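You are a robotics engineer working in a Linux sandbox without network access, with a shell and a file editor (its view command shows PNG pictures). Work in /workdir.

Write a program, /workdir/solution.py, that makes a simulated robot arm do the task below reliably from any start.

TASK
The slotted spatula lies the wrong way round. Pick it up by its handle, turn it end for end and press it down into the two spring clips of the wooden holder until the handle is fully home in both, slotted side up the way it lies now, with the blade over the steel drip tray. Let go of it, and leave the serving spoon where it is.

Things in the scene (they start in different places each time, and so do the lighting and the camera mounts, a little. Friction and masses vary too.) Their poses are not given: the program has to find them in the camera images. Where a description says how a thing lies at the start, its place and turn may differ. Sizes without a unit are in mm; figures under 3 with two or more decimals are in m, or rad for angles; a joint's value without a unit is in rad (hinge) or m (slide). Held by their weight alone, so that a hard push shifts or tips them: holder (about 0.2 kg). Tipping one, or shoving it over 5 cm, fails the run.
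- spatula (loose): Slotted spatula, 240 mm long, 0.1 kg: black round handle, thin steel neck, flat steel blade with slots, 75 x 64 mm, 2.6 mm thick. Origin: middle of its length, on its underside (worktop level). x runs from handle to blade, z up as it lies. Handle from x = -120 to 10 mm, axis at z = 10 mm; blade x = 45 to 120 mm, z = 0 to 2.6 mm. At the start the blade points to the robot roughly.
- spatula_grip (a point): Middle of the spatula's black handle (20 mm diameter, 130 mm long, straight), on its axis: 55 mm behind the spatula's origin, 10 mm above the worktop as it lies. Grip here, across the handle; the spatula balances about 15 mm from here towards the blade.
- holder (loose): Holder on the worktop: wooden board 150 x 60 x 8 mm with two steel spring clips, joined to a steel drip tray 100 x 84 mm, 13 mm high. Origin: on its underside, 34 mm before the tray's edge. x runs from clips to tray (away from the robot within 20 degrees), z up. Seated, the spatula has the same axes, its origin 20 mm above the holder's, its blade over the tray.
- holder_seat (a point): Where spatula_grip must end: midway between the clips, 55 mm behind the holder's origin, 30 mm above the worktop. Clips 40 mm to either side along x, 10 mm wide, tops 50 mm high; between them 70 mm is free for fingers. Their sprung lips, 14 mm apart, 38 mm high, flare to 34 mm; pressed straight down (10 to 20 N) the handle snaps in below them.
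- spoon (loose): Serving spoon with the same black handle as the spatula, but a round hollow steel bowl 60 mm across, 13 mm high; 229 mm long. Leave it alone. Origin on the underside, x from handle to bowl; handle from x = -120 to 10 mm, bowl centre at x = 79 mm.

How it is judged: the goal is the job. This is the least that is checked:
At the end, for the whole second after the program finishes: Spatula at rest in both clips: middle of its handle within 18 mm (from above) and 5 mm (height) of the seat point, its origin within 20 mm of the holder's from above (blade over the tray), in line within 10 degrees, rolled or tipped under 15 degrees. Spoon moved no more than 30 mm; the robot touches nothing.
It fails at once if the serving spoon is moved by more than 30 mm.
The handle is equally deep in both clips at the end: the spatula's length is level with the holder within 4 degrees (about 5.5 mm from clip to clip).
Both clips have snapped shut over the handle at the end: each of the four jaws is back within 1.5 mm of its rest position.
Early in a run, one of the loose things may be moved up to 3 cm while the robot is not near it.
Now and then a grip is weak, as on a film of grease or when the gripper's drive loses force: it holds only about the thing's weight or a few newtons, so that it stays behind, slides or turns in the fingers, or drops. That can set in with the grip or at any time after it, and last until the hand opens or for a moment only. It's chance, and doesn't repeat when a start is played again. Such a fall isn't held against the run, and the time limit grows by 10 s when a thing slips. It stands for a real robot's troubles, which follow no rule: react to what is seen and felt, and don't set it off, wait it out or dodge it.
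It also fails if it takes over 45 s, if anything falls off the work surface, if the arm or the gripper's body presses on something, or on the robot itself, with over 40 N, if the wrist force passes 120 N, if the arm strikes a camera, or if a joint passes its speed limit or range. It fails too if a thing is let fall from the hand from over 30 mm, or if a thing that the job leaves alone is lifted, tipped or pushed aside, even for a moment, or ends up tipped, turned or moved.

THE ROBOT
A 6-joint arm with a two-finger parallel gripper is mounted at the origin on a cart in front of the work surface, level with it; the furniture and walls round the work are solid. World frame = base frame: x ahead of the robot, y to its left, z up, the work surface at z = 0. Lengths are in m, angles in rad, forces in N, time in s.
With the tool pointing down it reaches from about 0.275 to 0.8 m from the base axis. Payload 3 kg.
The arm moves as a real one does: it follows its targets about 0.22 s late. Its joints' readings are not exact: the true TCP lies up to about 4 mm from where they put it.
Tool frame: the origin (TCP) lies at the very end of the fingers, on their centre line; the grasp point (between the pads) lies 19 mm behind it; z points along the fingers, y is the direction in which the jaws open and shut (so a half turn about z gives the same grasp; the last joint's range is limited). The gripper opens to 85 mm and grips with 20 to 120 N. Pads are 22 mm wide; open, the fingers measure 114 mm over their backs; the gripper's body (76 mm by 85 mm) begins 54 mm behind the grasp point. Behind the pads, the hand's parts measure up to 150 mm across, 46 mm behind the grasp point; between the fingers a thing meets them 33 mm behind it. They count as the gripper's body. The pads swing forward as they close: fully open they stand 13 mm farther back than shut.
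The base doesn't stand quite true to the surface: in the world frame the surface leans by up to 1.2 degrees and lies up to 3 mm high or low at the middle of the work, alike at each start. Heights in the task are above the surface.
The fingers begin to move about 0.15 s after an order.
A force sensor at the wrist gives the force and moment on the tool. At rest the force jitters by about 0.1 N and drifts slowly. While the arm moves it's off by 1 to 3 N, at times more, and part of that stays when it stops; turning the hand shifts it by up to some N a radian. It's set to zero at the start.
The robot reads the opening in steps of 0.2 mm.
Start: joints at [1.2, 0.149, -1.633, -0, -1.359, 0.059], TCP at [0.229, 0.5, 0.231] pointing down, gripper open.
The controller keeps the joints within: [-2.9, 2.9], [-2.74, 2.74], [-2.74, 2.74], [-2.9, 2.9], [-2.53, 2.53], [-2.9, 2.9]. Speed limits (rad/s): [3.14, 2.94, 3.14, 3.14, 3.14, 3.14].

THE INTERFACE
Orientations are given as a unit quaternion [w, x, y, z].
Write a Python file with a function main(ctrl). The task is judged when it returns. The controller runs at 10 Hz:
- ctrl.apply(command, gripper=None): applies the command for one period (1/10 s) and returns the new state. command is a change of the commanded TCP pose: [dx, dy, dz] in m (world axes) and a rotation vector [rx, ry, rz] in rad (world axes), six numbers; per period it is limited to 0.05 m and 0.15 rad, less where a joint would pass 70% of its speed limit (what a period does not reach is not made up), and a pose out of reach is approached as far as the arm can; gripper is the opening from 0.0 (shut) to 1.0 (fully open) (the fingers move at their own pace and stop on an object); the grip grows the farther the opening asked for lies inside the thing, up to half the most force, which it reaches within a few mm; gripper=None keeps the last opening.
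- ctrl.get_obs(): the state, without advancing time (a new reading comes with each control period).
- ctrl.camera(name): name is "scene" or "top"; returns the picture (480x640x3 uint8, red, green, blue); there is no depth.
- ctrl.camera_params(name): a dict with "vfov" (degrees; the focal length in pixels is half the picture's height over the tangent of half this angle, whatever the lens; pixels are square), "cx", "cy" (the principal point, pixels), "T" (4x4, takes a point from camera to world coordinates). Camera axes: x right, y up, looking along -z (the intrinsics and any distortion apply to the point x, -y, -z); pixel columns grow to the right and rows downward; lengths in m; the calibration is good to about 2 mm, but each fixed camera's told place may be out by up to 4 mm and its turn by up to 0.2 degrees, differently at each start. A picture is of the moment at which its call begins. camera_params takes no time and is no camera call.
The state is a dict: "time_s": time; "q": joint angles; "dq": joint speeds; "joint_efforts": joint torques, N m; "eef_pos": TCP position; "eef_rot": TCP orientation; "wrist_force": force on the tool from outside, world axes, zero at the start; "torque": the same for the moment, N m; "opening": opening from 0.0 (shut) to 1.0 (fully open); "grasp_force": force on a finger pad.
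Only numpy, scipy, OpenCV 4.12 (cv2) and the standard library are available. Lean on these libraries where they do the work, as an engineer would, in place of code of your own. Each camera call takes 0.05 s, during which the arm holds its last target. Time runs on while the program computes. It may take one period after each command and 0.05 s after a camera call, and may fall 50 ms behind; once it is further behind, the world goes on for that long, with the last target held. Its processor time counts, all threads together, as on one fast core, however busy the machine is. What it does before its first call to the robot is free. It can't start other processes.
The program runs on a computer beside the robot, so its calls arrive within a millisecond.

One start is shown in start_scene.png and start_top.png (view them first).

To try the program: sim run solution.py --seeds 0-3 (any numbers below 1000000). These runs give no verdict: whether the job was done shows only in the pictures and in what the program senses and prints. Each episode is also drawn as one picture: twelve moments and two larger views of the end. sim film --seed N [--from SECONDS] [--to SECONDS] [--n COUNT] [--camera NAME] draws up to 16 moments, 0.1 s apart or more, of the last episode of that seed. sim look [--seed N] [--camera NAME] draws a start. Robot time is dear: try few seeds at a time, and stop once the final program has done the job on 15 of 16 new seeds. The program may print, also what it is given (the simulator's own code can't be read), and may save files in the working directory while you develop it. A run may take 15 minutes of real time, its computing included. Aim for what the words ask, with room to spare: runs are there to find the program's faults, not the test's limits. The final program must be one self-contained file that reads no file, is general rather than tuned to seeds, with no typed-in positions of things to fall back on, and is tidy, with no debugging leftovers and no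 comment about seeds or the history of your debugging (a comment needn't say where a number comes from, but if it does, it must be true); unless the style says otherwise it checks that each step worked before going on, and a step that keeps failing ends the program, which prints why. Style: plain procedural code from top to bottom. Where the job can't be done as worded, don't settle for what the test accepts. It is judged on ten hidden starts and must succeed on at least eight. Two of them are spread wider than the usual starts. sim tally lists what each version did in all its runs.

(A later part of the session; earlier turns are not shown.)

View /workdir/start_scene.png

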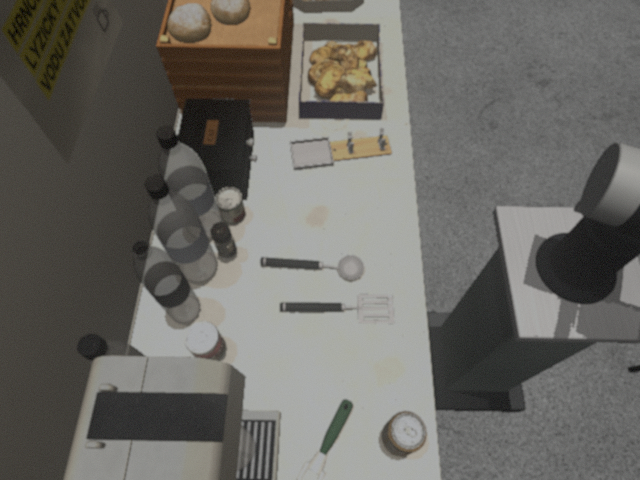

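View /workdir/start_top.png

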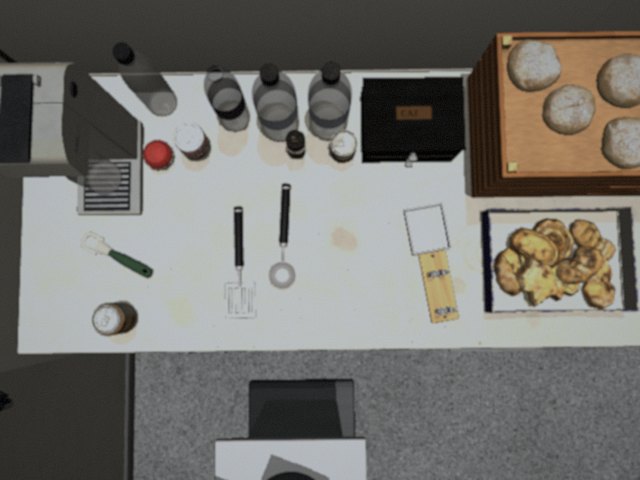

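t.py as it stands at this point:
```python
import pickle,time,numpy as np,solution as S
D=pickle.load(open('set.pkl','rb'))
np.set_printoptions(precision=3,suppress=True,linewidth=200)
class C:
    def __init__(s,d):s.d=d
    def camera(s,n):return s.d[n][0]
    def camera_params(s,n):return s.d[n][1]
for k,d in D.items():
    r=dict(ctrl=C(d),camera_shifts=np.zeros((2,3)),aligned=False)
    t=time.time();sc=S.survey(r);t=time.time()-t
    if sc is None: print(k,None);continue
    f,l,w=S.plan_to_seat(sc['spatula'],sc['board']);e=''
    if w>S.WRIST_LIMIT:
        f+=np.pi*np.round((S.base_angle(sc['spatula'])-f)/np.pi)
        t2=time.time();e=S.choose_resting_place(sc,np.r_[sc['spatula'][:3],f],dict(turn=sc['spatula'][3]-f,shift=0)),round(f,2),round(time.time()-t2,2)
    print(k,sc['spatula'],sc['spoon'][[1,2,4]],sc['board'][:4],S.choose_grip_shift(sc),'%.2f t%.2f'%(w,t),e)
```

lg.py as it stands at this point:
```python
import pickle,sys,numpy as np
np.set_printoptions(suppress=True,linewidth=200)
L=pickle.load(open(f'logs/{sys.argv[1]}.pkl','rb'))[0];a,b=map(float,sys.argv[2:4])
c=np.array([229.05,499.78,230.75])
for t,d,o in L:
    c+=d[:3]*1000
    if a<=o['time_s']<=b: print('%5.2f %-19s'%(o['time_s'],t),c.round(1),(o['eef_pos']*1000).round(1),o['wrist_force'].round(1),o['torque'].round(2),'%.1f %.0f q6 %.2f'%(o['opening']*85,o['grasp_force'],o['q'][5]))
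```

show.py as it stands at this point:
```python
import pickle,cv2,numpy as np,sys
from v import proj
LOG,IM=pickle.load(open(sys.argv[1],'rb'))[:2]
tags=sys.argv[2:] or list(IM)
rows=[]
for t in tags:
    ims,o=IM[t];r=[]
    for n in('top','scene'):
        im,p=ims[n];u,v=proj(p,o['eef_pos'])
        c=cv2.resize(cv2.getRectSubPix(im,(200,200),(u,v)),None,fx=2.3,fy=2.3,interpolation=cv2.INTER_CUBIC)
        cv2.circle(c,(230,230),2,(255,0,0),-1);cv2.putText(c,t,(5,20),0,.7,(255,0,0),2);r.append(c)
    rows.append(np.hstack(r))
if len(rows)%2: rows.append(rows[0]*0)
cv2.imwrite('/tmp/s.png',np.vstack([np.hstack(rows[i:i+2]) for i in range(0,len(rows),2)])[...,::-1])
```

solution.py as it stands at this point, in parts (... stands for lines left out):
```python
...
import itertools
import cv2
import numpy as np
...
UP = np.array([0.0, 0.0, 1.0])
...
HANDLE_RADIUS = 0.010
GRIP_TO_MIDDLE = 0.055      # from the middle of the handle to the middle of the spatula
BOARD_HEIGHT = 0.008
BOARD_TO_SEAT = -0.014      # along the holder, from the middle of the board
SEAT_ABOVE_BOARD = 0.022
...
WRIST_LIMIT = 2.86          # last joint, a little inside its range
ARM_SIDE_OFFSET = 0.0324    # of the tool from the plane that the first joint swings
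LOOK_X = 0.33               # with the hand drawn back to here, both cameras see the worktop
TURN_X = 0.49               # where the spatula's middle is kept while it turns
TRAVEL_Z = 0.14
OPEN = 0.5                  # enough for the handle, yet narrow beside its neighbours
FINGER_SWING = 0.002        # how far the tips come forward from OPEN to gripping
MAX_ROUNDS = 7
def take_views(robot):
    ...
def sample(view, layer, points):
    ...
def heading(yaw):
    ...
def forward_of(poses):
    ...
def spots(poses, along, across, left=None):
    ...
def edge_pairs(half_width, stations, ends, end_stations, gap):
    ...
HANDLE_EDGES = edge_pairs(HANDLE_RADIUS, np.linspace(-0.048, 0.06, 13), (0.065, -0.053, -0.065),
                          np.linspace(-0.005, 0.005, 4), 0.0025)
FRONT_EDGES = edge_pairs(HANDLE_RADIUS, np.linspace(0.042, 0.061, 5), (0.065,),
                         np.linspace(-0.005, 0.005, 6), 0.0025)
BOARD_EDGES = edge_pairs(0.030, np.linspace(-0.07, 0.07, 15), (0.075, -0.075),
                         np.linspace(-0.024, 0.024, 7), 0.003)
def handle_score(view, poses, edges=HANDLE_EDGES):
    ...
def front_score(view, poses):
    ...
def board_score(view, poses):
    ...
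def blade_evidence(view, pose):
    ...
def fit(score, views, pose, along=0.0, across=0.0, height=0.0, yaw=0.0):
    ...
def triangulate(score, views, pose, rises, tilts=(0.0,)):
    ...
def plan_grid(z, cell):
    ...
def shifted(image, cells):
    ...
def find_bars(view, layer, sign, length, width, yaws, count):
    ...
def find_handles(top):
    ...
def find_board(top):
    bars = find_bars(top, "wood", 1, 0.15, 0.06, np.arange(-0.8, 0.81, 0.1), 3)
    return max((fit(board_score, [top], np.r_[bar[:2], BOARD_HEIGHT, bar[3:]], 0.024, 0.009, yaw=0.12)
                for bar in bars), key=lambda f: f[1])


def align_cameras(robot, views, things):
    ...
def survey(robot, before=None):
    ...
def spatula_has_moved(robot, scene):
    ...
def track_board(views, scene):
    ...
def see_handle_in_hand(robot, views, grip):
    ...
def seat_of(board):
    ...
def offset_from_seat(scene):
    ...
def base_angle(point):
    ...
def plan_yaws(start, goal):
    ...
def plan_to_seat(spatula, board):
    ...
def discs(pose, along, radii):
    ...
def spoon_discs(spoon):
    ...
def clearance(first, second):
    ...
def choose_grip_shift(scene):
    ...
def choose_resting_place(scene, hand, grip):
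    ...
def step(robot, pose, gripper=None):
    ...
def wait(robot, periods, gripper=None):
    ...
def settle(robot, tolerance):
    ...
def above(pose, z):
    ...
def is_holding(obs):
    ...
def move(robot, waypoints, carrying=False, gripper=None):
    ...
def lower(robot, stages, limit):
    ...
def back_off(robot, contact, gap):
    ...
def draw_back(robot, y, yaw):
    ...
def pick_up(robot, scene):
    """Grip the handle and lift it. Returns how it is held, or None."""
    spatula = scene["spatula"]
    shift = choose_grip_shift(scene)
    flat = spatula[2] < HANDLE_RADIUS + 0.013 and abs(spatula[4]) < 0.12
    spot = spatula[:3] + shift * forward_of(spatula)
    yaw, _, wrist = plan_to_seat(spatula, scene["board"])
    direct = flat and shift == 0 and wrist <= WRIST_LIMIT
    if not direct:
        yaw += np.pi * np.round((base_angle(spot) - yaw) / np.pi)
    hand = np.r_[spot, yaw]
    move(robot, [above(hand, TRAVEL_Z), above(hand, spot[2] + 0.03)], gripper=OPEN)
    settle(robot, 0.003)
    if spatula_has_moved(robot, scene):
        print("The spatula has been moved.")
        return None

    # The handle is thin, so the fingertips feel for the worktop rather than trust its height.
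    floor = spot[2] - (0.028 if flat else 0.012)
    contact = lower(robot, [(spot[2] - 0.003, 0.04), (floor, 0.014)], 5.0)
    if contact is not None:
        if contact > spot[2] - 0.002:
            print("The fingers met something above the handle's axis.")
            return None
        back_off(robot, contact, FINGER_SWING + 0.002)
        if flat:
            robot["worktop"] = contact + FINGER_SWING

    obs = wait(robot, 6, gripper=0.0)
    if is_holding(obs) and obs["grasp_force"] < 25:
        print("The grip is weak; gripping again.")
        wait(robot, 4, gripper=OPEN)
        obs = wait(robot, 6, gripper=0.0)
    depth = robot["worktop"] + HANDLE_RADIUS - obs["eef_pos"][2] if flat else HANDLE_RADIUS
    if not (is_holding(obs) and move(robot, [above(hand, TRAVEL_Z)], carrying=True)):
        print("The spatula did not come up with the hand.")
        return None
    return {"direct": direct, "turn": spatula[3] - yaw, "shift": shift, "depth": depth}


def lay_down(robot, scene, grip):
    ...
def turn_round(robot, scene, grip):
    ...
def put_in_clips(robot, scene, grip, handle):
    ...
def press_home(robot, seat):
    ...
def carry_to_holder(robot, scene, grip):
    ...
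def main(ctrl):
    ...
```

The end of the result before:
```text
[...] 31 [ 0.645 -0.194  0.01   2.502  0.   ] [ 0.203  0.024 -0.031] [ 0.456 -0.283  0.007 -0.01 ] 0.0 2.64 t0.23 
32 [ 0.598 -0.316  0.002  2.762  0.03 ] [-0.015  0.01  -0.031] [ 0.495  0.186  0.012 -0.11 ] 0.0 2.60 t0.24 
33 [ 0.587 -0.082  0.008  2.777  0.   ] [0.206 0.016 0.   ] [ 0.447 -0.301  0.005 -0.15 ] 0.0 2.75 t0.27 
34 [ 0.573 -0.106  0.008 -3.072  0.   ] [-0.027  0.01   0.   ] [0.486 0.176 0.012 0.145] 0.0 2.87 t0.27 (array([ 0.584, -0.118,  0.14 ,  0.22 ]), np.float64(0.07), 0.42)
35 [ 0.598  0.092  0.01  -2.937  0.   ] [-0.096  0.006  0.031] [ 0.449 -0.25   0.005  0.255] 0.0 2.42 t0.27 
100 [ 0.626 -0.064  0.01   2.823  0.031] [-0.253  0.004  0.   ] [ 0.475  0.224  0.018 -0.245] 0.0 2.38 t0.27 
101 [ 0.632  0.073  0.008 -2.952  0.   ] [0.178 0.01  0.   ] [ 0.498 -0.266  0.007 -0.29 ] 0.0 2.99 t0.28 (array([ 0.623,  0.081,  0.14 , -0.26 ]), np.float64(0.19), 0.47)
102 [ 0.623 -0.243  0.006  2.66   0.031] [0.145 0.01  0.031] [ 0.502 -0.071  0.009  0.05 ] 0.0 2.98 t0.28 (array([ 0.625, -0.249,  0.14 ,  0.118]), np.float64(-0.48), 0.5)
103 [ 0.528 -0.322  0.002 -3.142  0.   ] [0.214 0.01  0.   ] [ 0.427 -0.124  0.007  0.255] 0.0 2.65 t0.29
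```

```bash
cd /workdir; sed -i 's/0.024, 0.009, yaw=0.12)/0.024, 0.009, yaw=0.32)/; s/HANDLE_RADIUS + 0.013 and/HANDLE_RADIUS + 0.017 and/' solution.py; python3 t.py | cut -c1-110 | egrep '^(22|26|34) '; cat solution.py hook.py > dev.py; sim run dev.py --seeds 0,2
```

```text
22 [ 0.691  0.131  0.016 -2.917  0.   ] [-0.034  0.01   0.   ] [ 0.516 -0.184  0.007  0.09 ] 0.0 2.76 t0.23 
26 [ 0.56  -0.178  0.004  2.87   0.031] [0.134 0.01  0.031] [ 0.468 -0.005  0.013  0.125] 0.0 3.07 t0.21 (arra
34 [ 0.573 -0.106  0.008 -3.072  0.   ] [-0.027  0.01   0.   ] [0.486 0.176 0.012 0.09 ] 0.0 2.81 t0.24 
seed 0: stopped at 55.00 s: out of time (55.0 s, 1.8 s of it while the program computed)
  peaks (forces smoothed over 0.04 s; joint_speed as a share of its limit): {'wrist_N': 58.76, 'joint_speed': 0.48}
  printed:
       0.6 align_cameras [-0.0044 -0.0003  0.    ]
       0.6 survey ('spat', array([ 0.6319,  0.0732,  0.01  , -2.9516,  0.    ]), 'spoon', array([0.6083, 0.1782, 0.01  , 2.6366, 0.    ]), 'board', array([ 0.4974, -0.2663,  0.008 , -0.29  ,  0.    ]), array([ 0.0459,  0.3637, -0.02  , -2.6616]))
       2.5 survey ('spat', array([ 0.632 ,  0.0733,  0.01  , -2.9516,  0.    ]), 'spoon', array([0.6086, 0.1782, 0.01  , 2.6366, 0.    ]), 'board', array([ 0.4973, -0.2662,  0.008 , -0.29  ,  0.    ]), array([ 0.0459,  0.3638, -0.02  , -2.6616]))
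    The spatula has been moved.
       4.2 pick_up None
       6.3 survey ('spat', array([ 0.6413,  0.0864,  0.01  , -2.9566,  0.    ]), 'spoon', array([0.6086, 0.1782, 0.01  , 2.6366, 0.    ]), 'board', array([ 0.4974, -0.2659,  0.008 , -0.29  ,  0.    ]), array([ 0.0511,  0.3787, -0.02  , -2.6666]))
       9.7 lower 0.0014
      11.6 pick_up {'direct': 0.0, 'turn': -3.1416, 'shift': 0.0, 'depth': 0.0066}
      14.3 lower 0.0067
      15.6 lay_down [ 0.6231  0.0806  0.0077 -0.265 ]
      17.4 survey ('spat', array([0.6235, 0.0775, 0.01  , 2.8666, 0.    ]), 'spoon', array([0.6086, 0.1782, 0.01  , 2.6366, 0.    ]), 'board', array([ 0.4973, -0.2662,  0.008 , -0.29  ,  0.    ]), array([ 0.0366,  0.3655, -0.02  , -3.1266]))
      22.2 lower 0.0013
      24.1 pick_up {'direct': 1.0, 'turn': 0.0, 'shift': 0.0, 'depth': 0.0078}
      24.1 track_board [ 0.4973 -0.2662  0.008  -0.29    0.    ]
      27.1 turn_round True
      27.1 track_board [ 0.4973 -0.2662  0.008  -0.29    0.    ]
      27.1 see_handle_in_hand None
    The spatula has shifted in the fingers.
      29.7 lower 0.0109
      30.8 lay_down [ 0.4355 -0.1473  0.0119 -0.14  ]
      32.1 survey ('spat', array([ 0.4351, -0.1494,  0.008 , -0.155 ,  0.    ]), 'spoon', array([0.6086, 0.1782, 0.01  , 2.6366, 0.    ]), 'board', array([ 0.4973, -0.2664,  0.007 , -0.29  ,  0.    ]), array([-0.0791,  0.0943, -0.021 ,  0.135 ]))
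      35.0 lower -0.0009
    The grip is weak; gripping again.
      37.7 pick_up {'direct': 1.0, 'turn': 0.0, 'shift': 0.0, 'depth': 0.0076}
      37.8 track_board [ 0.4973 -0.2664  0.007  -0.29    0.    ]
      38.8 turn_round True
      38.9 track_board [ 0.4973 -0.2664  0.007  -0.29    0.    ]
      38.9 see_handle_in_hand [-0.0005  0.0009  0.0124]
      42.3 lower 0.0208
      43.6 put_in_clips [ 0.4844 -0.2633  0.0241 -0.29  ]
      45.8 lower 0.0381
      46.1 press_home True
      47.4 survey ('spat', array([ 0.4839, -0.2675,  0.022 , -0.29  ,  0.    ]), 'spoon', array([0.6086, 0.1782, 0.01  , 2.6366, 0.    ]), 'board', array([ 0.4964, -0.2649,  0.015 , -0.215 ,  0.    ]), array([ 0.0023, -0.0052, -0.015 , -0.075 ]))
      51.0 lower 0.005
      52.8 pick_up {'direct': 1.0, 'turn': 0.0, 'shift': 0.0, 'depth': 0.0074}
      52.9 track_board [ 0.4964 -0.2649  0.015  -0.215   0.    ]
      53.7 turn_round True
      53.8 track_board [ 0.4964 -0.2649  0.015  -0.215   0.    ]
      53.8 see_handle_in_hand [-0.0006 -0.0029  0.0168]
seed 2: ran (21.26 s, 0.66 s of it while the program computed)
  peaks (forces smoothed over 0.04 s; joint_speed as a share of its limit): {'wrist_N': 32.63, 'joint_speed': 0.43}
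  printed:
       0.2 align_cameras [-0.0018  0.0027  0.    ]
       0.2 survey ('spat', array([ 0.6258, -0.0636,  0.01  ,  2.8228,  0.0307]), 'spoon', array([ 0.5612, -0.2529,  0.004 , -3.1116,  0.    ]), 'board', array([ 0.4753,  0.2241,  0.018 , -0.245 ,  0.    ]), array([ 0.2298, -0.2426, -0.03  ,  3.0678]))
       2.3 survey ('spat', array([ 0.626 , -0.0637,  0.01  ,  2.8228,  0.0307]), 'spoon', array([ 0.5613, -0.2527,  0.004 , -3.1066,  0.    ]), 'board', array([ 0.4847,  0.251 ,  0.019 , -0.25  ,  0.    ]), array([ 0.2287, -0.2699, -0.031 ,  3.0728]))
       6.0 lower -0.0009
       7.8 pick_up {'direct': 1.0, 'turn': 3.1416, 'shift': 0.0, 'depth': 0.0079}
       7.8 track_board [ 0.4847  0.251   0.019  -0.25    0.    ]
      10.8 turn_round True
      11.0 track_board [ 0.4847  0.251   0.019  -0.25    0.    ]
      11.0 see_handle_in_hand [0.0032 0.0019 0.0139]
      14.5 lower 0.0285
      15.8 put_in_clips [0.4679 0.2525 0.035  2.8916]
      18.3 lower 0.0461
      18.6 press_home True
      20.0 survey ('spat', array([ 0.472 ,  0.2542,  0.04  , -0.255 ,  0.    ]), 'spoon', array([ 0.5613, -0.2527,  0.004 , -3.1066,  0.    ]), 'board', array([ 0.4843,  0.2504,  0.014 , -0.195 ,  0.    ]), array([ 0.0012,  0.0013,  0.004 , -0.06  ]))
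    The spatula is home in both clips, +1 mm from the seat along the holder.
    log 3022
seed 0 drawn, picture: /workdir/pics/film_7_0.png
seed 2 drawn, picture: /workdir/pics/film_7_2.png
2 run
```

View /workdir/pics/film_7_2.png

View /workdir/pics/film_7_0.png

```bash
cd /workdir; ls logs; python3 lg.py 3022 4 19; python3 show.py logs/3022.pkl
```

View /tmp/s.png

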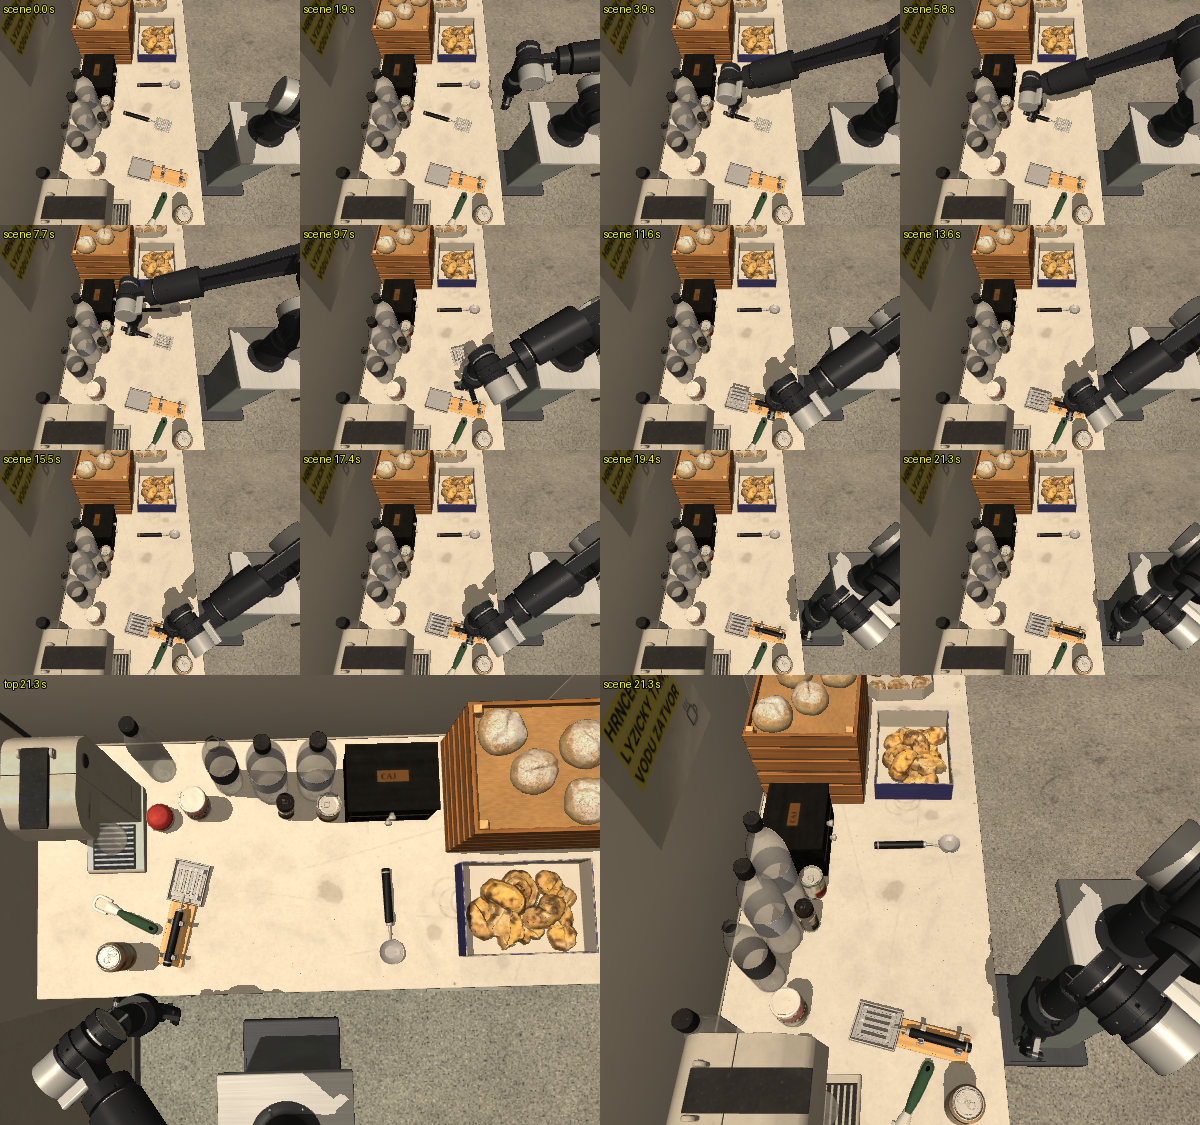

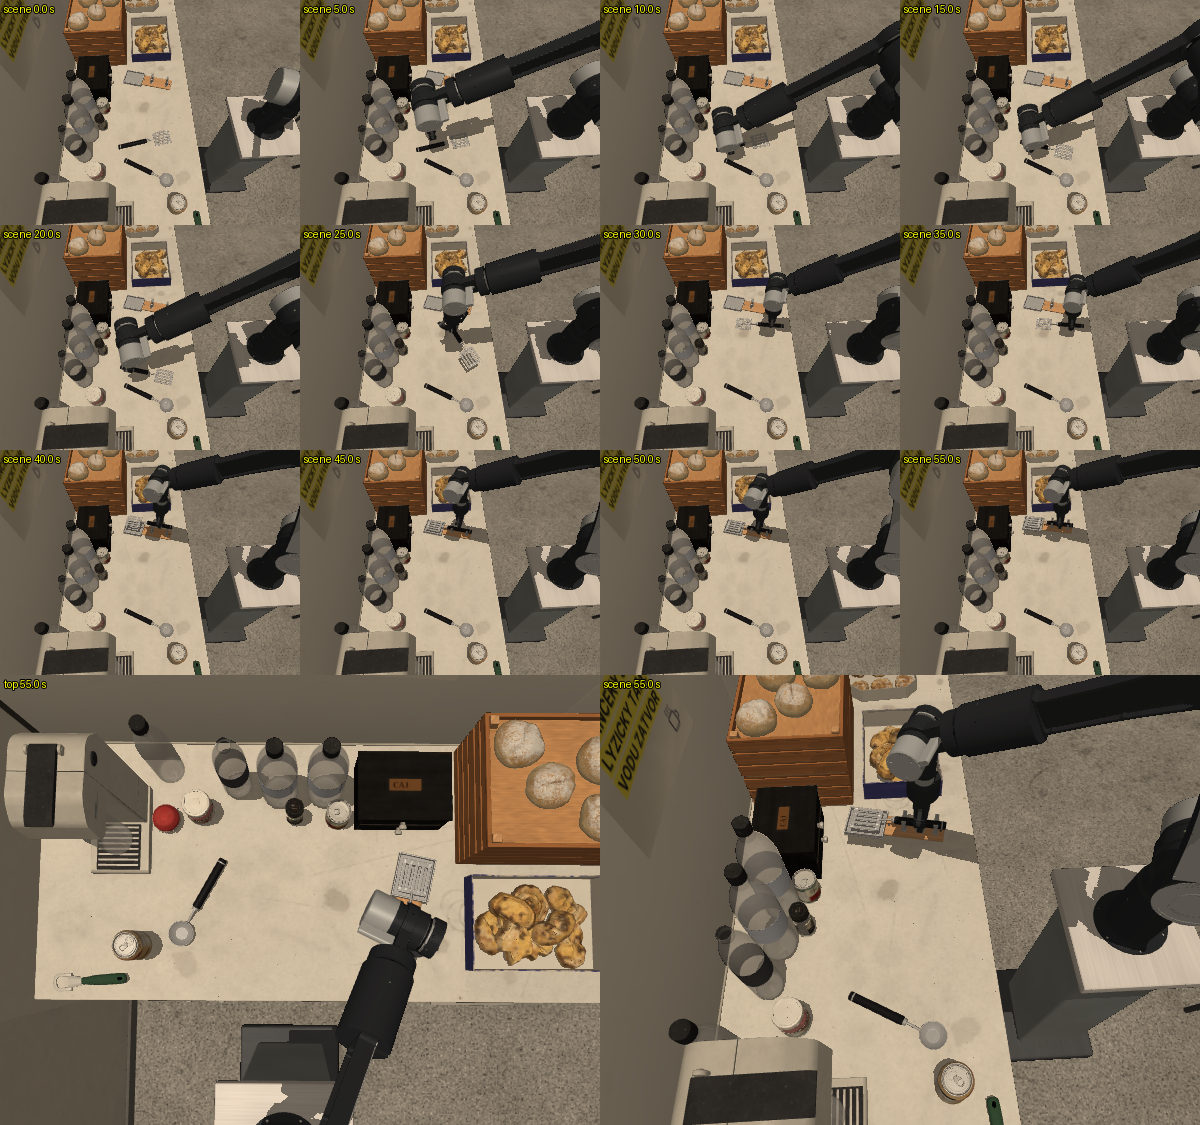

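```text
3022.pkl
 4.00 pick_up/settle      [626.  -63.7  40. ] [627.2 -63.8  42.3] [0.1 0.1 0. ] [-0.01  0.01  0.  ] 42.5 0 q6 0.27
 4.25 pick_up/lower       [626.  -63.7  36. ] [626.5 -63.4  40.9] [-0.1 -0.2  0.3] [ 0.   -0.01 -0.01] 42.5 0 q6 0.27
 4.35 pick_up/lower       [626.  -63.7  32. ] [626.5 -63.4  39.4] [-0.2 -0.1  0.1] [-0.    0.    0.01] 42.5 0 q6 0.27
 4.45 pick_up/lower       [626.  -63.7  28. ] [626.4 -63.4  36.4] [-0.1  0.4  0.3] [-0.01  0.01 -0.  ] 42.5 0 q6 0.27
 4.55 pick_up/lower       [626.  -63.7  24. ] [626.2 -63.4  32.5] [-0.3  0.   0.1] [ 0.01 -0.01  0.  ] 42.5 0 q6 0.27
 4.65 pick_up/lower       [626.  -63.7  20. ] [626.1 -63.4  28.6] [-0.1 -0.6  0.5] [-0.    0.01 -0.  ] 42.5 0 q6 0.27
 4.75 pick_up/lower       [626.  -63.7  16. ] [626.1 -63.4  24.6] [ 0.1 -0.2  0.2] [-0.01 -0.   -0.  ] 42.5 0 q6 0.27
 4.85 pick_up/lower       [626.  -63.7  12. ] [626.1 -63.4  20.7] [-0.   0.2 -0.2] [-0.   -0.   -0.01] 42.5 0 q6 0.27
 4.95 pick_up/lower       [626.  -63.7   8. ] [626.1 -63.4  16.7] [-0.3 -0.2 -0.3] [ 0.01 -0.01 -0.  ] 42.5 0 q6 0.27
 5.05 pick_up/lower       [626.  -63.7   7. ] [626.1 -63.4  12.8] [-0.7 -0.1 -0.3] [0. 0. 0.] 42.5 0 q6 0.27
 5.15 pick_up/lower       [626.  -63.7   5.6] [626.  -63.4   9.8] [-0.5 -0.6 -0.2] [-0.   -0.    0.01] 42.5 0 q6 0.27
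 5.25 pick_up/lower       [626.  -63.7   4.2] [626.  -63.4   7.9] [-0.1 -0.1  0.2] [ 0.    0.   -0.01] 42.5 0 q6 0.27
 5.35 pick_up/lower       [626.  -63.7   2.8] [626.2 -63.4   6.4] [-0.3 -0.1  0. ] [-0.01 -0.   -0.01] 42.5 0 q6 0.27
 5.45 pick_up/lower       [626.  -63.7   1.4] [626.2 -63.4   5. ] [-0.4 -0.3  0.1] [-0.  0. -0.] 42.5 0 q6 0.27
 5.55 pick_up/lower       [626.  -63.7   0. ] [626.2 -63.4   3.5] [-0.5 -0.2  0.2] [ 0.01 -0.   -0.  ] 42.5 0 q6 0.27
 5.65 pick_up/lower       [626.  -63.7  -1.4] [626.2 -63.4   2.1] [-0.3  0.  -0.1] [-0.01 -0.    0.01] 42.5 0 q6 0.27
 5.75 pick_up/lower       [626.  -63.7  -2.8] [626.2 -63.4   0.7] [-0.  -0.5  0.2] [ 0.  0. -0.] 42.5 0 q6 0.27
 5.85 pick_up/lower       [626.  -63.7  -4.2] [626.1 -63.4  -0.7] [-0.8 -0.2  4.2] [0.19 0.02 0.01] 42.5 2 q6 0.27
 5.95 pick_up/lower       [626.  -63.7  -5.6] [626.2 -63.4  -0.9] [-4.1  1.7 22.1] [0.89 0.57 0.1 ] 42.5 11 q6 0.27
 6.05 pick_up/back_off    [626.  -63.7   7.1] [626.3 -63.4  -0.9] [-7.3  2.1 23.6] [0.99 1.16 0.18] 42.5 12 q6 0.27
 6.15 pick_up/back_off    [626.  -63.7   7.1] [626.2 -63.4  -0.9] [-7.1  2.2 23.6] [1.   1.16 0.17] 42.5 12 q6 0.27
 6.25 pick_up/back_off    [626.  -63.7   7.1] [626.1 -63.4  -0.7] [ 1.  -0.3  4.4] [ 0.13 -0.22 -0.03] 42.5 2 q6 0.27
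 6.35 pick_up/back_off    [626.  -63.7   7.1] [625.  -63.4  -0.4] [-0.2  0.5 -0.1] [ 0.01  0.   -0.  ] 42.5 0 q6 0.27
 6.45 pick_up/back_off    [626.  -63.7   3.1] [624.4 -63.3   1.6] [-0.1 -0.2  0.4] [ 0.   -0.   -0.01] 42.5 0 q6 0.27
 6.55 /pick_up            [626.  -63.7   3.1] [624.9 -63.4   2.8] [-0.1 -0.3 -0. ] [-0.   -0.   -0.01] 42.5 0 q6 0.27
 6.65 /pick_up            [626.  -63.7   3.1] [624.9 -63.3   2.9] [-0.3 -0.4 -0.3] [ 0.    0.01 -0.  ] 36.7 0 q6 0.27
 6.75 /pick_up            [626.  -63.7   3.1] [624.9 -63.4   2.9] [-0.3 -0.2 -0.2] [-0.01 -0.01 -0.  ] 21.7 0 q6 0.27
 6.85 /pick_up            [626.  -63.7   3.1] [625.1 -63.4   3.2] [-0.2 -0.4 -0.9] [ 0.  0. -0.] 17.5 59 q6 0.27
 6.95 /pick_up            [626.  -63.7   3.1] [625.1 -63.4   3.2] [-0.2 -0.3 -0.9] [ 0.  0. -0.] 17.5 59 q6 0.27
 7.05 /pick_up            [626.  -63.7   3.1] [625.1 -63.4   3.2] [-0.3 -0.4 -0.8] [0.   0.01 0.  ] 17.5 59 q6 0.27
 7.15 /pick_up            [626.  -63.7  12.2] [625.1 -63.4   3.2] [-0.2 -0.2 -1.3] [ 0.01 -0.01  0.01] 17.5 59 q6 0.27
 7.25 /pick_up            [626.  -63.7  30.5] [626.  -63.4   5.9] [-0.1 -0.5 -1.5] [-0.   -0.06 -0.01] 17.5 59 q6 0.27
 7.35 /pick_up            [626.  -63.7  57.9] [623.9 -63.3  14.7] [-1.6  0.2 -2.7] [-0.01  0.01 -0.  ] 17.5 59 q6 0.27
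 7.45 /pick_up            [626.  -63.7  85.2] [623.7 -63.3  33. ] [ 0.  -0.9 -1.7] [ 0.   -0.02 -0.01] 17.5 59 q6 0.27
 7.55 /pick_up            [626.  -63.7 112.6] [625.1 -63.4  57.2] [ 0.8 -0.3 -1. ] [ 0.01 -0.03  0.  ] 17.5 59 q6 0.27
 7.65 /pick_up            [626.  -63.7 130.9] [625.6 -63.4  83.1] [-0.2 -0.9 -0.6] [ 0.01 -0.01  0.  ] 17.5 59 q6 0.27
 7.75 /pick_up            [626.  -63.7 140. ] [626.1 -63.4 107. ] [-0.1 -0.3 -1.8] [-0.   -0.01  0.  ] 17.5 59 q6 0.27
 7.95 carry_to_/turn_roun [622.4 -57.  140. ] [626.2 -63.4 134.2] [-0.6 -0.5 -0.5] [-0.   -0.04 -0.  ] 17.5 59 q6 0.27
 8.05 carry_to_/turn_roun [615.1 -43.7 140. ] [625.6 -61.3 138.4] [-0.5 -0.2 -1.1] [-0.04  0.01 -0.  ] 17.5 59 q6 0.25
 8.15 carry_to_/turn_roun [604.1 -23.6 140. ] [624.2 -54.1 142.3] [ 0.8 -2.  -0.2] [-0.05 -0.08 -0.01] 17.5 59 q6 0.21
 8.25 carry_to_/turn_roun [591.5  -3.6 140. ] [615.8 -41.  142.9] [ 0.6 -0.2 -1.3] [-0.04 -0.05 -0.01] 17.5 59 q6 0.14
 8.35 carry_to_/turn_roun [578.1  16.5 140. ] [604.8 -23.9 143. ] [-0.   0.1 -1.2] [-0.01 -0.04  0.01] 17.5 59 q6 0.05
 8.45 carry_to_/turn_roun [563.8  36.2 140. ] [593.4  -4.9 143.2] [ 1.7 -2.3 -1.8] [ 0.   -0.02 -0.02] 17.5 59 q6 -0.04
 8.55 carry_to_/turn_roun [548.1  55.4 140. ] [580.4  14.7 143.4] [ 1.7  0.7 -1.8] [ 0.01 -0.02  0.  ] 17.5 59 q6 -0.14
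 8.65 carry_to_/turn_roun [533.4  74.5 140. ] [566.3  34.4 143.6] [ 0.4 -0.9 -1.3] [ 0.01 -0.02 -0.  ] 17.5 59 q6 -0.25
 8.75 carry_to_/turn_roun [527.9  92.3 140. ] [551.8  53.7 143.7] [ 1.2 -0.1 -2.8] [0.03 0.02 0.  ] 17.5 59 q6 -0.35
 8.85 carry_to_/turn_roun [522.4 110.1 140. ] [540.3  72.4 144.1] [-1.4 -0.7 -0.6] [0.01 0.02 0.01] 17.5 59 q6 -0.45
 8.95 carry_to_/turn_roun [515.8 126.3 140. ] [532.3  90.5 144.2] [-1.6 -0.5 -1.7] [ 0.02 -0.01  0.  ] 17.5 59 q6 -0.55
 9.05 carry_to_/turn_roun [508.9 142.1 140. ] [525.4 107.8 144.1] [-0.2 -1.1 -0.5] [0.03 0.01 0.01] 17.5 59 q6 -0.66
 9.15 carry_to_/turn_roun [501.7 156.7 140. ] [518.4 124.4 143.9] [ 1.3 -1.5 -1.8] [ 0.02 -0.   -0.  ] 17.5 59 q6 -0.76
 9.25 carry_to_/turn_roun [494.1 170.1 140. ] [511.4 140.1 143.9] [ 0.6  1.  -1.4] [0.03 0.   0.02] 17.5 59 q6 -0.87
 9.35 carry_to_/turn_roun [486.5 183.1 140. ] [504.1 154.8 143.9] [1.3 0.4 0.2] [ 0.03  0.02 -0.  ] 17.5 59 q6 -0.98
 9.45 carry_to_/turn_roun [479.  194.1 140. ] [496.6 168.6 143.9] [ 1.   0.3 -0.6] [ 0.02 -0.01 -0.01] 17.5 59 q6 -1.09
 9.55 carry_to_/turn_roun [471.5 205.1 140. ] [489.1 181.2 143.9] [ 1.5 -0.1 -2.3] [0.04 0.01 0.01] 17.5 59 q6 -1.20
 9.65 carry_to_/turn_roun [464.8 214.  140. ] [481.5 192.9 143.9] [ 1.5 -1.6 -0.7] [0.04 0.   0.  ] 17.5 59 q6 -1.32
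 9.75 carry_to_/turn_roun [458.1 222.7 140. ] [474.3 203.5 143.9] [ 1.  -1.  -1.9] [0.02 0.   0.  ] 17.5 59 q6 -1.43
 9.85 carry_to_/turn_roun [452.4 230.3 140. ] [467.3 213.1 143.9] [ 0.3  0.4 -1.4] [ 0.03  0.01 -0.  ] 17.5 59 q6 -1.55
 9.95 carry_to_/turn_roun [447.3 237.1 140. ] [460.9 221.8 143.9] [-0.1 -1.  -1.3] [ 0.02  0.01 -0.01] 17.5 59 q6 -1.67
10.05 carry_to_/turn_roun [442.8 243.5 140. ] [455.  229.6 144. ] [0.2 0.3 0.2] [0.02 0.03 0.  ] 17.5 59 q6 -1.79
10.15 carry_to_/turn_roun [439.8 248.9 140. ] [449.8 236.6 144. ] [-0.4  0.2 -1.6] [ 0.02  0.02 -0.01] 17.5 59 q6 -1.91
10.25 carry_to_/turn_roun [437.7 252.6 140. ] [445.5 243.  144. ] [-0.  -1.4 -0.7] [ 0.03  0.03 -0.  ] 17.5 59 q6 -2.03
10.35 carry_to_/turn_roun [436.7 254.4 140. ] [442.3 248.2 144. ] [-0.  -0.1 -1.4] [0.02 0.03 0.01] 17.5 59 q6 -2.14
10.45 turn_roun/settle    [436.7 254.4 140. ] [440.1 251.9 144. ] [-0.3  0.3 -1.2] [ 0.02  0.03 -0.  ] 17.5 59 q6 -2.22
10.55 turn_roun/settle    [436.7 254.4 140. ] [438.9 253.9 144. ] [ 0.2  0.4 -1.4] [ 0.02  0.03 -0.  ] 17.5 59 q6 -2.26
10.65 turn_roun/settle    [436.7 254.4 140. ] [438.4 254.8 143.5] [ 0.5  0.4 -1.5] [0.01 0.02 0.02] 17.5 59 q6 -2.28
10.75 turn_roun/settle    [436.7 254.4 140. ] [437.7 254.8 142.3] [ 0.3  0.3 -1.4] [ 0.01  0.02 -0.01] 17.5 59 q6 -2.29
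10.85 turn_roun/settle    [436.7 254.4 140. ] [437.2 254.7 141.6] [-0.1 -0.2 -1.1] [-0.01  0.02 -0.01] 17.5 59 q6 -2.30
11.10 carry_to_/put_in_cl [445.1 253.9 134.6] [437.1 254.7 141. ] [-0.3  0.  -1.1] [ 0.01  0.03 -0.01] 17.5 59 q6 -2.30
11.20 carry_to_/put_in_cl [462.  252.9 123.8] [438.  255.3 139.8] [-0.7  0.  -0.1] [-0.01  0.09 -0.  ] 17.5 59 q6 -2.30
11.30 carry_to_/put_in_cl [468.  252.5  97.1] [445.3 256.2 133.6] [-1.1  0.3  0.3] [ 0.01  0.05 -0.01] 17.5 59 q6 -2.31
11.40 carry_to_/put_in_cl [468.  252.5  77.1] [456.1 256.6 119.6] [ 0.4 -0.6  0.4] [ 0.01 -0.04  0.  ] 17.5 59 q6 -2.32
11.50 carry_to_/put_in_cl [468.  252.5  67.1] [462.3 256.3 100.7] [-0.5  0.4 -2.3] [-0.    0.02 -0.01] 17.5 59 q6 -2.33
11.60 put_in_cl/settle    [468.  252.5  67.1] [466.9 257.2  86.5] [ 0.3  0.3 -1.6] [ 0.03 -0.03  0.02] 17.5 59 q6 -2.33
11.70 put_in_cl/settle    [468.  252.5  67.1] [468.1 256.3  76.9] [ 0.   0.6 -1.6] [ 0.    0.01 -0.01] 17.5 59 q6 -2.33
11.80 put_in_cl/settle    [468.  252.5  67.1] [467.9 254.8  71.9] [-0.4  0.1 -0.9] [0.   0.03 0.02] 17.5 59 q6 -2.34
11.90 put_in_cl/settle    [468.  252.5  67.1] [468.2 254.   70.1] [-0.2  0.1 -0.8] [0.   0.02 0.  ] 17.5 59 q6 -2.34
12.00 put_in_cl/settle    [468.  252.5  67.1] [468.4 253.5  69.2] [ 0.   0.1 -0.8] [ 0.    0.01 -0.  ] 17.5 59 q6 -2.34
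12.10 put_in_cl/settle    [468.  252.5  67.1] [468.4 253.2  68.6] [ 0.1  0.2 -1.2] [ 0.    0.01 -0.02] 17.5 59 q6 -2.34
12.20 put_in_cl/settle    [468.  252.5  67.1] [468.3 252.9  68.2] [ 0.   0.1 -1.1] [ 0.    0.03 -0.01] 17.5 59 q6 -2.34
12.30 put_in_cl/lower     [468.  252.5  64.1] [468.2 252.8  67.9] [ 0.   0.2 -0.9] [-0.    0.01  0.  ] 17.5 59 q6 -2.34
12.40 put_in_cl/lower     [468.  252.5  61.1] [468.3 252.9  66.8] [-0.1  0.4 -0.6] [0.   0.02 0.01] 17.5 59 q6 -2.34
12.50 put_in_cl/lower     [468.  252.5  58.1] [468.2 252.8  64.5] [ 0.2 -0.6 -1.2] [ 0.01  0.03 -0.  ] 17.5 59 q6 -2.34
12.60 put_in_cl/lower     [468.  252.5  55.1] [468.1 252.8  61.6] [-0.4 -0.3 -1.4] [-0.    0.02  0.01] 17.5 59 q6 -2.34
12.70 put_in_cl/lower     [468.  252.5  52.1] [468.  252.8  58.7] [-0.  -0.4 -0.5] [ 0.01  0.02 -0.01] 17.5 59 q6 -2.34
12.80 put_in_cl/lower     [468.  252.5  49.1] [468.1 252.7  55.8] [ 0.   0.6 -0.9] [0.   0.01 0.01] 17.5 59 q6 -2.34
12.90 put_in_cl/lower     [468.  252.5  47.1] [468.  252.7  52.8] [-0.3  0.4 -1.2] [ 0.01  0.02 -0.01] 17.5 59 q6 -2.34
13.00 put_in_cl/lower     [468.  252.5  45.6] [468.  252.7  50.2] [-0.1  0.  -1.2] [ 0.    0.03 -0.01] 17.5 59 q6 -2.34
13.10 put_in_cl/lower     [468.  252.5  44.1] [468.  252.7  48.1] [ 0.2  0.3 -1.1] [ 0.01  0.02 -0.  ] 17.5 59 q6 -2.34
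13.20 put_in_cl/lower     [468.  252.5  42.6] [468.  252.7  46.4] [-0.1 -0.7 -0.4] [-0.09  0.08  0.04] 17.5 59 q6 -2.34
13.30 put_in_cl/lower     [468.  252.5  41.1] [468.1 252.8  45. ] [-0.8 -0.8  4.3] [-0.22  0.2  -0.02] 17.5 59 q6 -2.34
13.40 put_in_cl/lower     [468.  252.5  39.6] [468.4 253.   44. ] [-0.9 -1.4  7.8] [-0.22  0.21  0.01] 17.5 60 q6 -2.34
13.50 put_in_cl/lower     [468.  252.5  38.1] [468.7 253.1  42.8] [-0.7 -2.2  9.2] [-0.4   0.15 -0.01] 17.5 60 q6 -2.34
13.60 put_in_cl/lower     [468.  252.5  36.6] [468.7 253.1  41.4] [-1.  -2.6  8.8] [-0.43  0.13 -0.01] 17.5 60 q6 -2.34
13.70 put_in_cl/lower     [468.  252.5  35.1] [468.7 253.1  39.8] [-0.4 -2.3  7.2] [-0.4   0.06 -0.01] 17.5 60 q6 -2.34
13.80 put_in_cl/lower     [468.  252.5  33.6] [468.6 253.   38.1] [-0.3 -1.8  4.8] [-0.31  0.01 -0.02] 17.5 59 q6 -2.34
13.90 put_in_cl/lower     [468.  252.5  32.1] [468.4 252.9  36.2] [ 0.2 -0.6  2. ] [-0.17 -0.06 -0.02] 17.5 59 q6 -2.34
14.00 put_in_cl/lower     [468.  252.5  30.6] [468.1 252.8  34.2] [-0.2  0.  -1.7] [ 0.   -0.08 -0.  ] 17.5 59 q6 -2.34
14.10 put_in_cl/lower     [468.  252.5  29.1] [467.7 252.5  32.3] [ 0.1  0.1 -2.4] [ 0.02  0.05 -0.01] 17.5 59 q6 -2.34
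14.20 put_in_cl/lower     [468.  252.5  27.6] [467.7 252.5  30.8] [-0.1  0.  -2.9] [0.02 0.08 0.  ] 17.5 59 q6 -2.34
14.30 put_in_cl/lower     [468.  252.5  26.1] [467.9 252.6  29.5] [ 0.4  0.2 -2.3] [-0.01  0.06  0.02] 17.5 59 q6 -2.34
14.40 put_in_cl/lower     [468.  252.5  25.1] [468.  252.7  28.7] [-2.5 -1.2 17.9] [-0.19  0.68  0.01] 17.5 61 q6 -2.34
14.50 put_in_cl/lower     [468.  252.5  25.1] [468.1 252.8  28.5] [-5.5 -2.4 27.8] [-0.43  1.19  0.01] 17.5 62 q6 -2.34
14.60 put_in_cl/back_off  [468.  252.5  33.5] [468.1 252.8  28.5] [-6.3 -2.5 32. ] [-0.49  1.38  0.01] 17.5 62 q6 -2.34
14.70 put_in_cl/back_off  [468.  252.5  33.5] [468.1 252.7  28.5] [-6.3 -2.5 32.1] [-0.48  1.35  0.01] 17.5 62 q6 -2.34
14.80 put_in_cl/back_off  [468.  252.5  33.5] [468.1 252.7  28.5] [-2.2 -0.4 28.2] [-0.06  0.57  0.  ] 17.5 62 q6 -2.34
14.90 put_in_cl/back_off  [468.  252.5  33.5] [468.  252.7  28.7] [ 0.7  0.6 12.6] [0.13 0.04 0.01] 17.5 60 q6 -2.34
15.00 put_in_cl/back_off  [468.  252.5  33.5] [468.  252.7  28.7] [ 1.8  1.2 10.3] [ 0.24 -0.18  0.01] 17.5 60 q6 -2.34
15.10 put_in_cl/back_off  [468.  252.5  33.5] [468.  252.7  28.8] [2.2 1.5 8.7] [ 0.29 -0.26 -0.01] 17.5 60 q6 -2.34
15.20 put_in_cl/back_off  [468.  252.5  33.5] [468.  252.7  28.8] [2.5 1.6 8.1] [ 0.31 -0.3  -0.01] 17.5 60 q6 -2.34
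15.30 put_in_cl/back_off  [468.  252.5  33.5] [468.  252.7  28.8] [2.6 1.6 7.9] [ 0.32 -0.31 -0.01] 17.5 60 q6 -2.34
15.40 put_in_cl/back_off  [468.  252.5  29.5] [468.  252.7  28.8] [2.5 1.6 7.9] [ 0.33 -0.32 -0.  ] 17.5 60 q6 -2.34
15.50 carry_to_/put_in_cl [468.  252.5  29.5] [468.  252.7  28.8] [2.5 1.7 7.9] [ 0.32 -0.33 -0.01] 17.5 60 q6 -2.34
15.60 carry_to_/put_in_cl [468.  252.5  29.5] [467.9 252.6  28.7] [0.1 0.3 0.9] [ 0.01 -0.03  0.  ] 23.6 0 q6 -2.34
15.70 carry_to_/put_in_cl [468.  252.5  29.5] [467.8 252.6  28.7] [0.  0.3 0.5] [ 0.   -0.01 -0.  ] 38.3 0 q6 -2.34
15.80 carry_to_/put_in_cl [468.  252.5  29.5] [467.8 252.6  28.7] [-0.1  0.3  0.2] [ 0.   -0.01  0.02] 42.5 0 q6 -2.34
15.90 carry_to_/press_hom [468.  252.5  37.1] [467.8 252.6  28.7] [-0.1  0.3  0. ] [-0.01 -0.   -0.01] 42.5 0 q6 -2.34
16.00 carry_to_/press_hom [468.  252.5  52.3] [467.  252.1  29.8] [-0.1 -0.3 -0.7] [ 0.01 -0.01  0.  ] 42.5 0 q6 -2.34
16.10 carry_to_/press_hom [468.  252.5  67.4] [464.7 250.7  36.8] [-0.8  0.8 -0.6] [-0.01  0.01  0.  ] 42.5 0 q6 -2.34
16.20 carry_to_/press_hom [468.  252.5  75. ] [464.8 250.8  49.7] [-0.3 -0.8 -0.8] [-0.01  0.01  0.01] 42.5 0 q6 -2.34
16.30 carry_to_/press_hom [468.  252.5  75. ] [467.1 252.2  63.5] [0.7 0.8 1.2] [-0.01  0.    0.01] 42.5 0 q6 -2.34
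16.40 carry_to_/press_hom [468.  252.5  75. ] [468.3 252.9  71.4] [ 0.5 -0.1  0.2] [ 0.    0.   -0.01] 36.7 0 q6 -2.34
16.50 carry_to_/press_hom [468.  252.5  75. ] [468.  252.7  73.7] [ 0.2 -0.1 -0.1] [-0.01  0.01  0.  ] 21.7 0 q6 -2.34
16.60 carry_to_/press_hom [468.  252.5  75. ] [467.7 252.5  74.3] [-0.1  0.1 -0. ] [0. 0. 0.] 6.9 0 q6 -2.34
16.70 carry_to_/press_hom [468.  252.5  75. ] [467.7 252.5  74.7] [-0.2  0.2 -0. ] [0.   0.01 0.01] 0.0 0 q6 -2.34
16.80 press_hom/lower     [468.  252.5  71.5] [467.8 252.6  75. ] [-0.1  0.1 -0. ] [0.01 0.01 0.  ] 0.0 0 q6 -2.34
16.90 press_hom/lower     [468.  252.5  68. ] [467.9 252.6  75. ] [-0.1  0.  -0.1] [-0.   -0.01 -0.  ] 0.0 0 q6 -2.34
17.00 press_hom/lower     [468.  252.5  64.5] [468.1 252.8  75. ] [-0.1 -0.4 -0.4] [-0.02  0.01  0.01] 0.0 0 q6 -2.34
17.10 press_hom/lower     [468.  252.5  61. ] [470.2 254.1  74. ] [0.3 1.1 0.2] [ 0.   -0.    0.02] 0.0 0 q6 -2.34
17.20 press_hom/lower     [468.  252.5  57.5] [471.1 254.7  70.4] [-0.6  0.1 -0.3] [-0.   -0.01  0.01] 0.0 0 q6 -2.34
17.30 press_hom/lower     [468.  252.5  54. ] [470.7 254.4  65.3] [0.1 0.3 0.4] [-0.01 -0.02 -0.01] 0.0 0 q6 -2.34
17.40 press_hom/lower     [468.  252.5  50.5] [469.4 253.6  60. ] [-0.1  0.3 -0. ] [-0.    0.    0.01] 0.0 0 q6 -2.34
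17.50 press_hom/lower     [468.  252.5  50. ] [468.7 253.2  55.7] [ 0.1 -0.1 -0.6] [-0.01  0.01 -0.  ] 0.0 0 q6 -2.34
17.60 press_hom/lower     [468.  252.5  49. ] [468.3 252.9  52.8] [0.4 0.  0.4] [-0.01 -0.01  0.01] 0.0 0 q6 -2.34
17.70 press_hom/lower     [468.  252.5  48. ] [468.2 252.9  51.1] [ 0.  -0.1 -0.2] [-0.  0. -0.] 0.0 0 q6 -2.34
17.80 press_hom/lower     [468.  252.5  47. ] [468.2 252.9  50. ] [-0.2 -0.1  0.3] [0. 0. 0.] 0.0 0 q6 -2.34
17.90 press_hom/lower     [468.  252.5  46. ] [468.2 252.8  48.8] [-0.4 -0.   0.1] [ 0.01 -0.01 -0.01] 0.0 0 q6 -2.34
18.00 press_hom/lower     [468.  252.5  45. ] [468.2 252.8  47.8] [-0.1  0.1  0.2] [ 0.01 -0.    0.01] 0.0 0 q6 -2.34
18.10 press_hom/lower     [468.  252.5  44. ] [468.1 252.8  46.7] [-0.   0.4  0.1] [0.01 0.   0.  ] 0.0 0 q6 -2.34
18.20 press_hom/lower     [468.  252.5  43. ] [468.2 252.8  46.2] [-2.6  0.2 15.6] [ 0.01  0.51 -0.  ] 0.0 8 q6 -2.34
18.30 press_hom/lower     [468.  252.5  42. ] [468.3 252.9  46.1] [-5.4  0.6 24.6] [0.04 1.07 0.  ] 0.0 12 q6 -2.34
18.40 carry_to_/press_hom [468.  252.5  50.3] [468.3 253.   45.9] [-7.2  1.1 31. ] [0.15 1.41 0.01] 0.0 15 q6 -2.34
18.50 carry_to_/press_hom [468.  252.5  66.8] [468.3 253.   45.9] [-7.1  1.4 30.7] [0.17 1.39 0.02] 0.0 15 q6 -2.34
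18.60 carry_to_/press_hom [468.  252.5  75. ] [466.7 251.8  48.3] [ 0.4  0.1 -0.7] [-0.   -0.03  0.  ] 0.0 0 q6 -2.34
18.70 /draw_back          [468.  252.5  89.9] [463.6 249.9  56.3] [-0.4 -0.7 -0.2] [-0.02  0.03  0.02] 0.0 0 q6 -2.34
18.80 /draw_back          [468.  252.5 119.6] [465.  250.9  71.2] [ 0.6  0.8 -0.1] [-0.   -0.01  0.01] 6.0 0 q6 -2.34
18.90 /draw_back          [463.8 252.5 160. ] [466.4 251.7  92. ] [ 0.7  0.1 -1.5] [ 0.   -0.01 -0.01] 20.8 0 q6 -2.34
19.00 /draw_back          [419.2 252.5 160. ] [465.2 251.  119.4] [ 1.9  1.2 -1.3] [ 0.01 -0.09  0.01] 35.6 0 q6 -2.34
```

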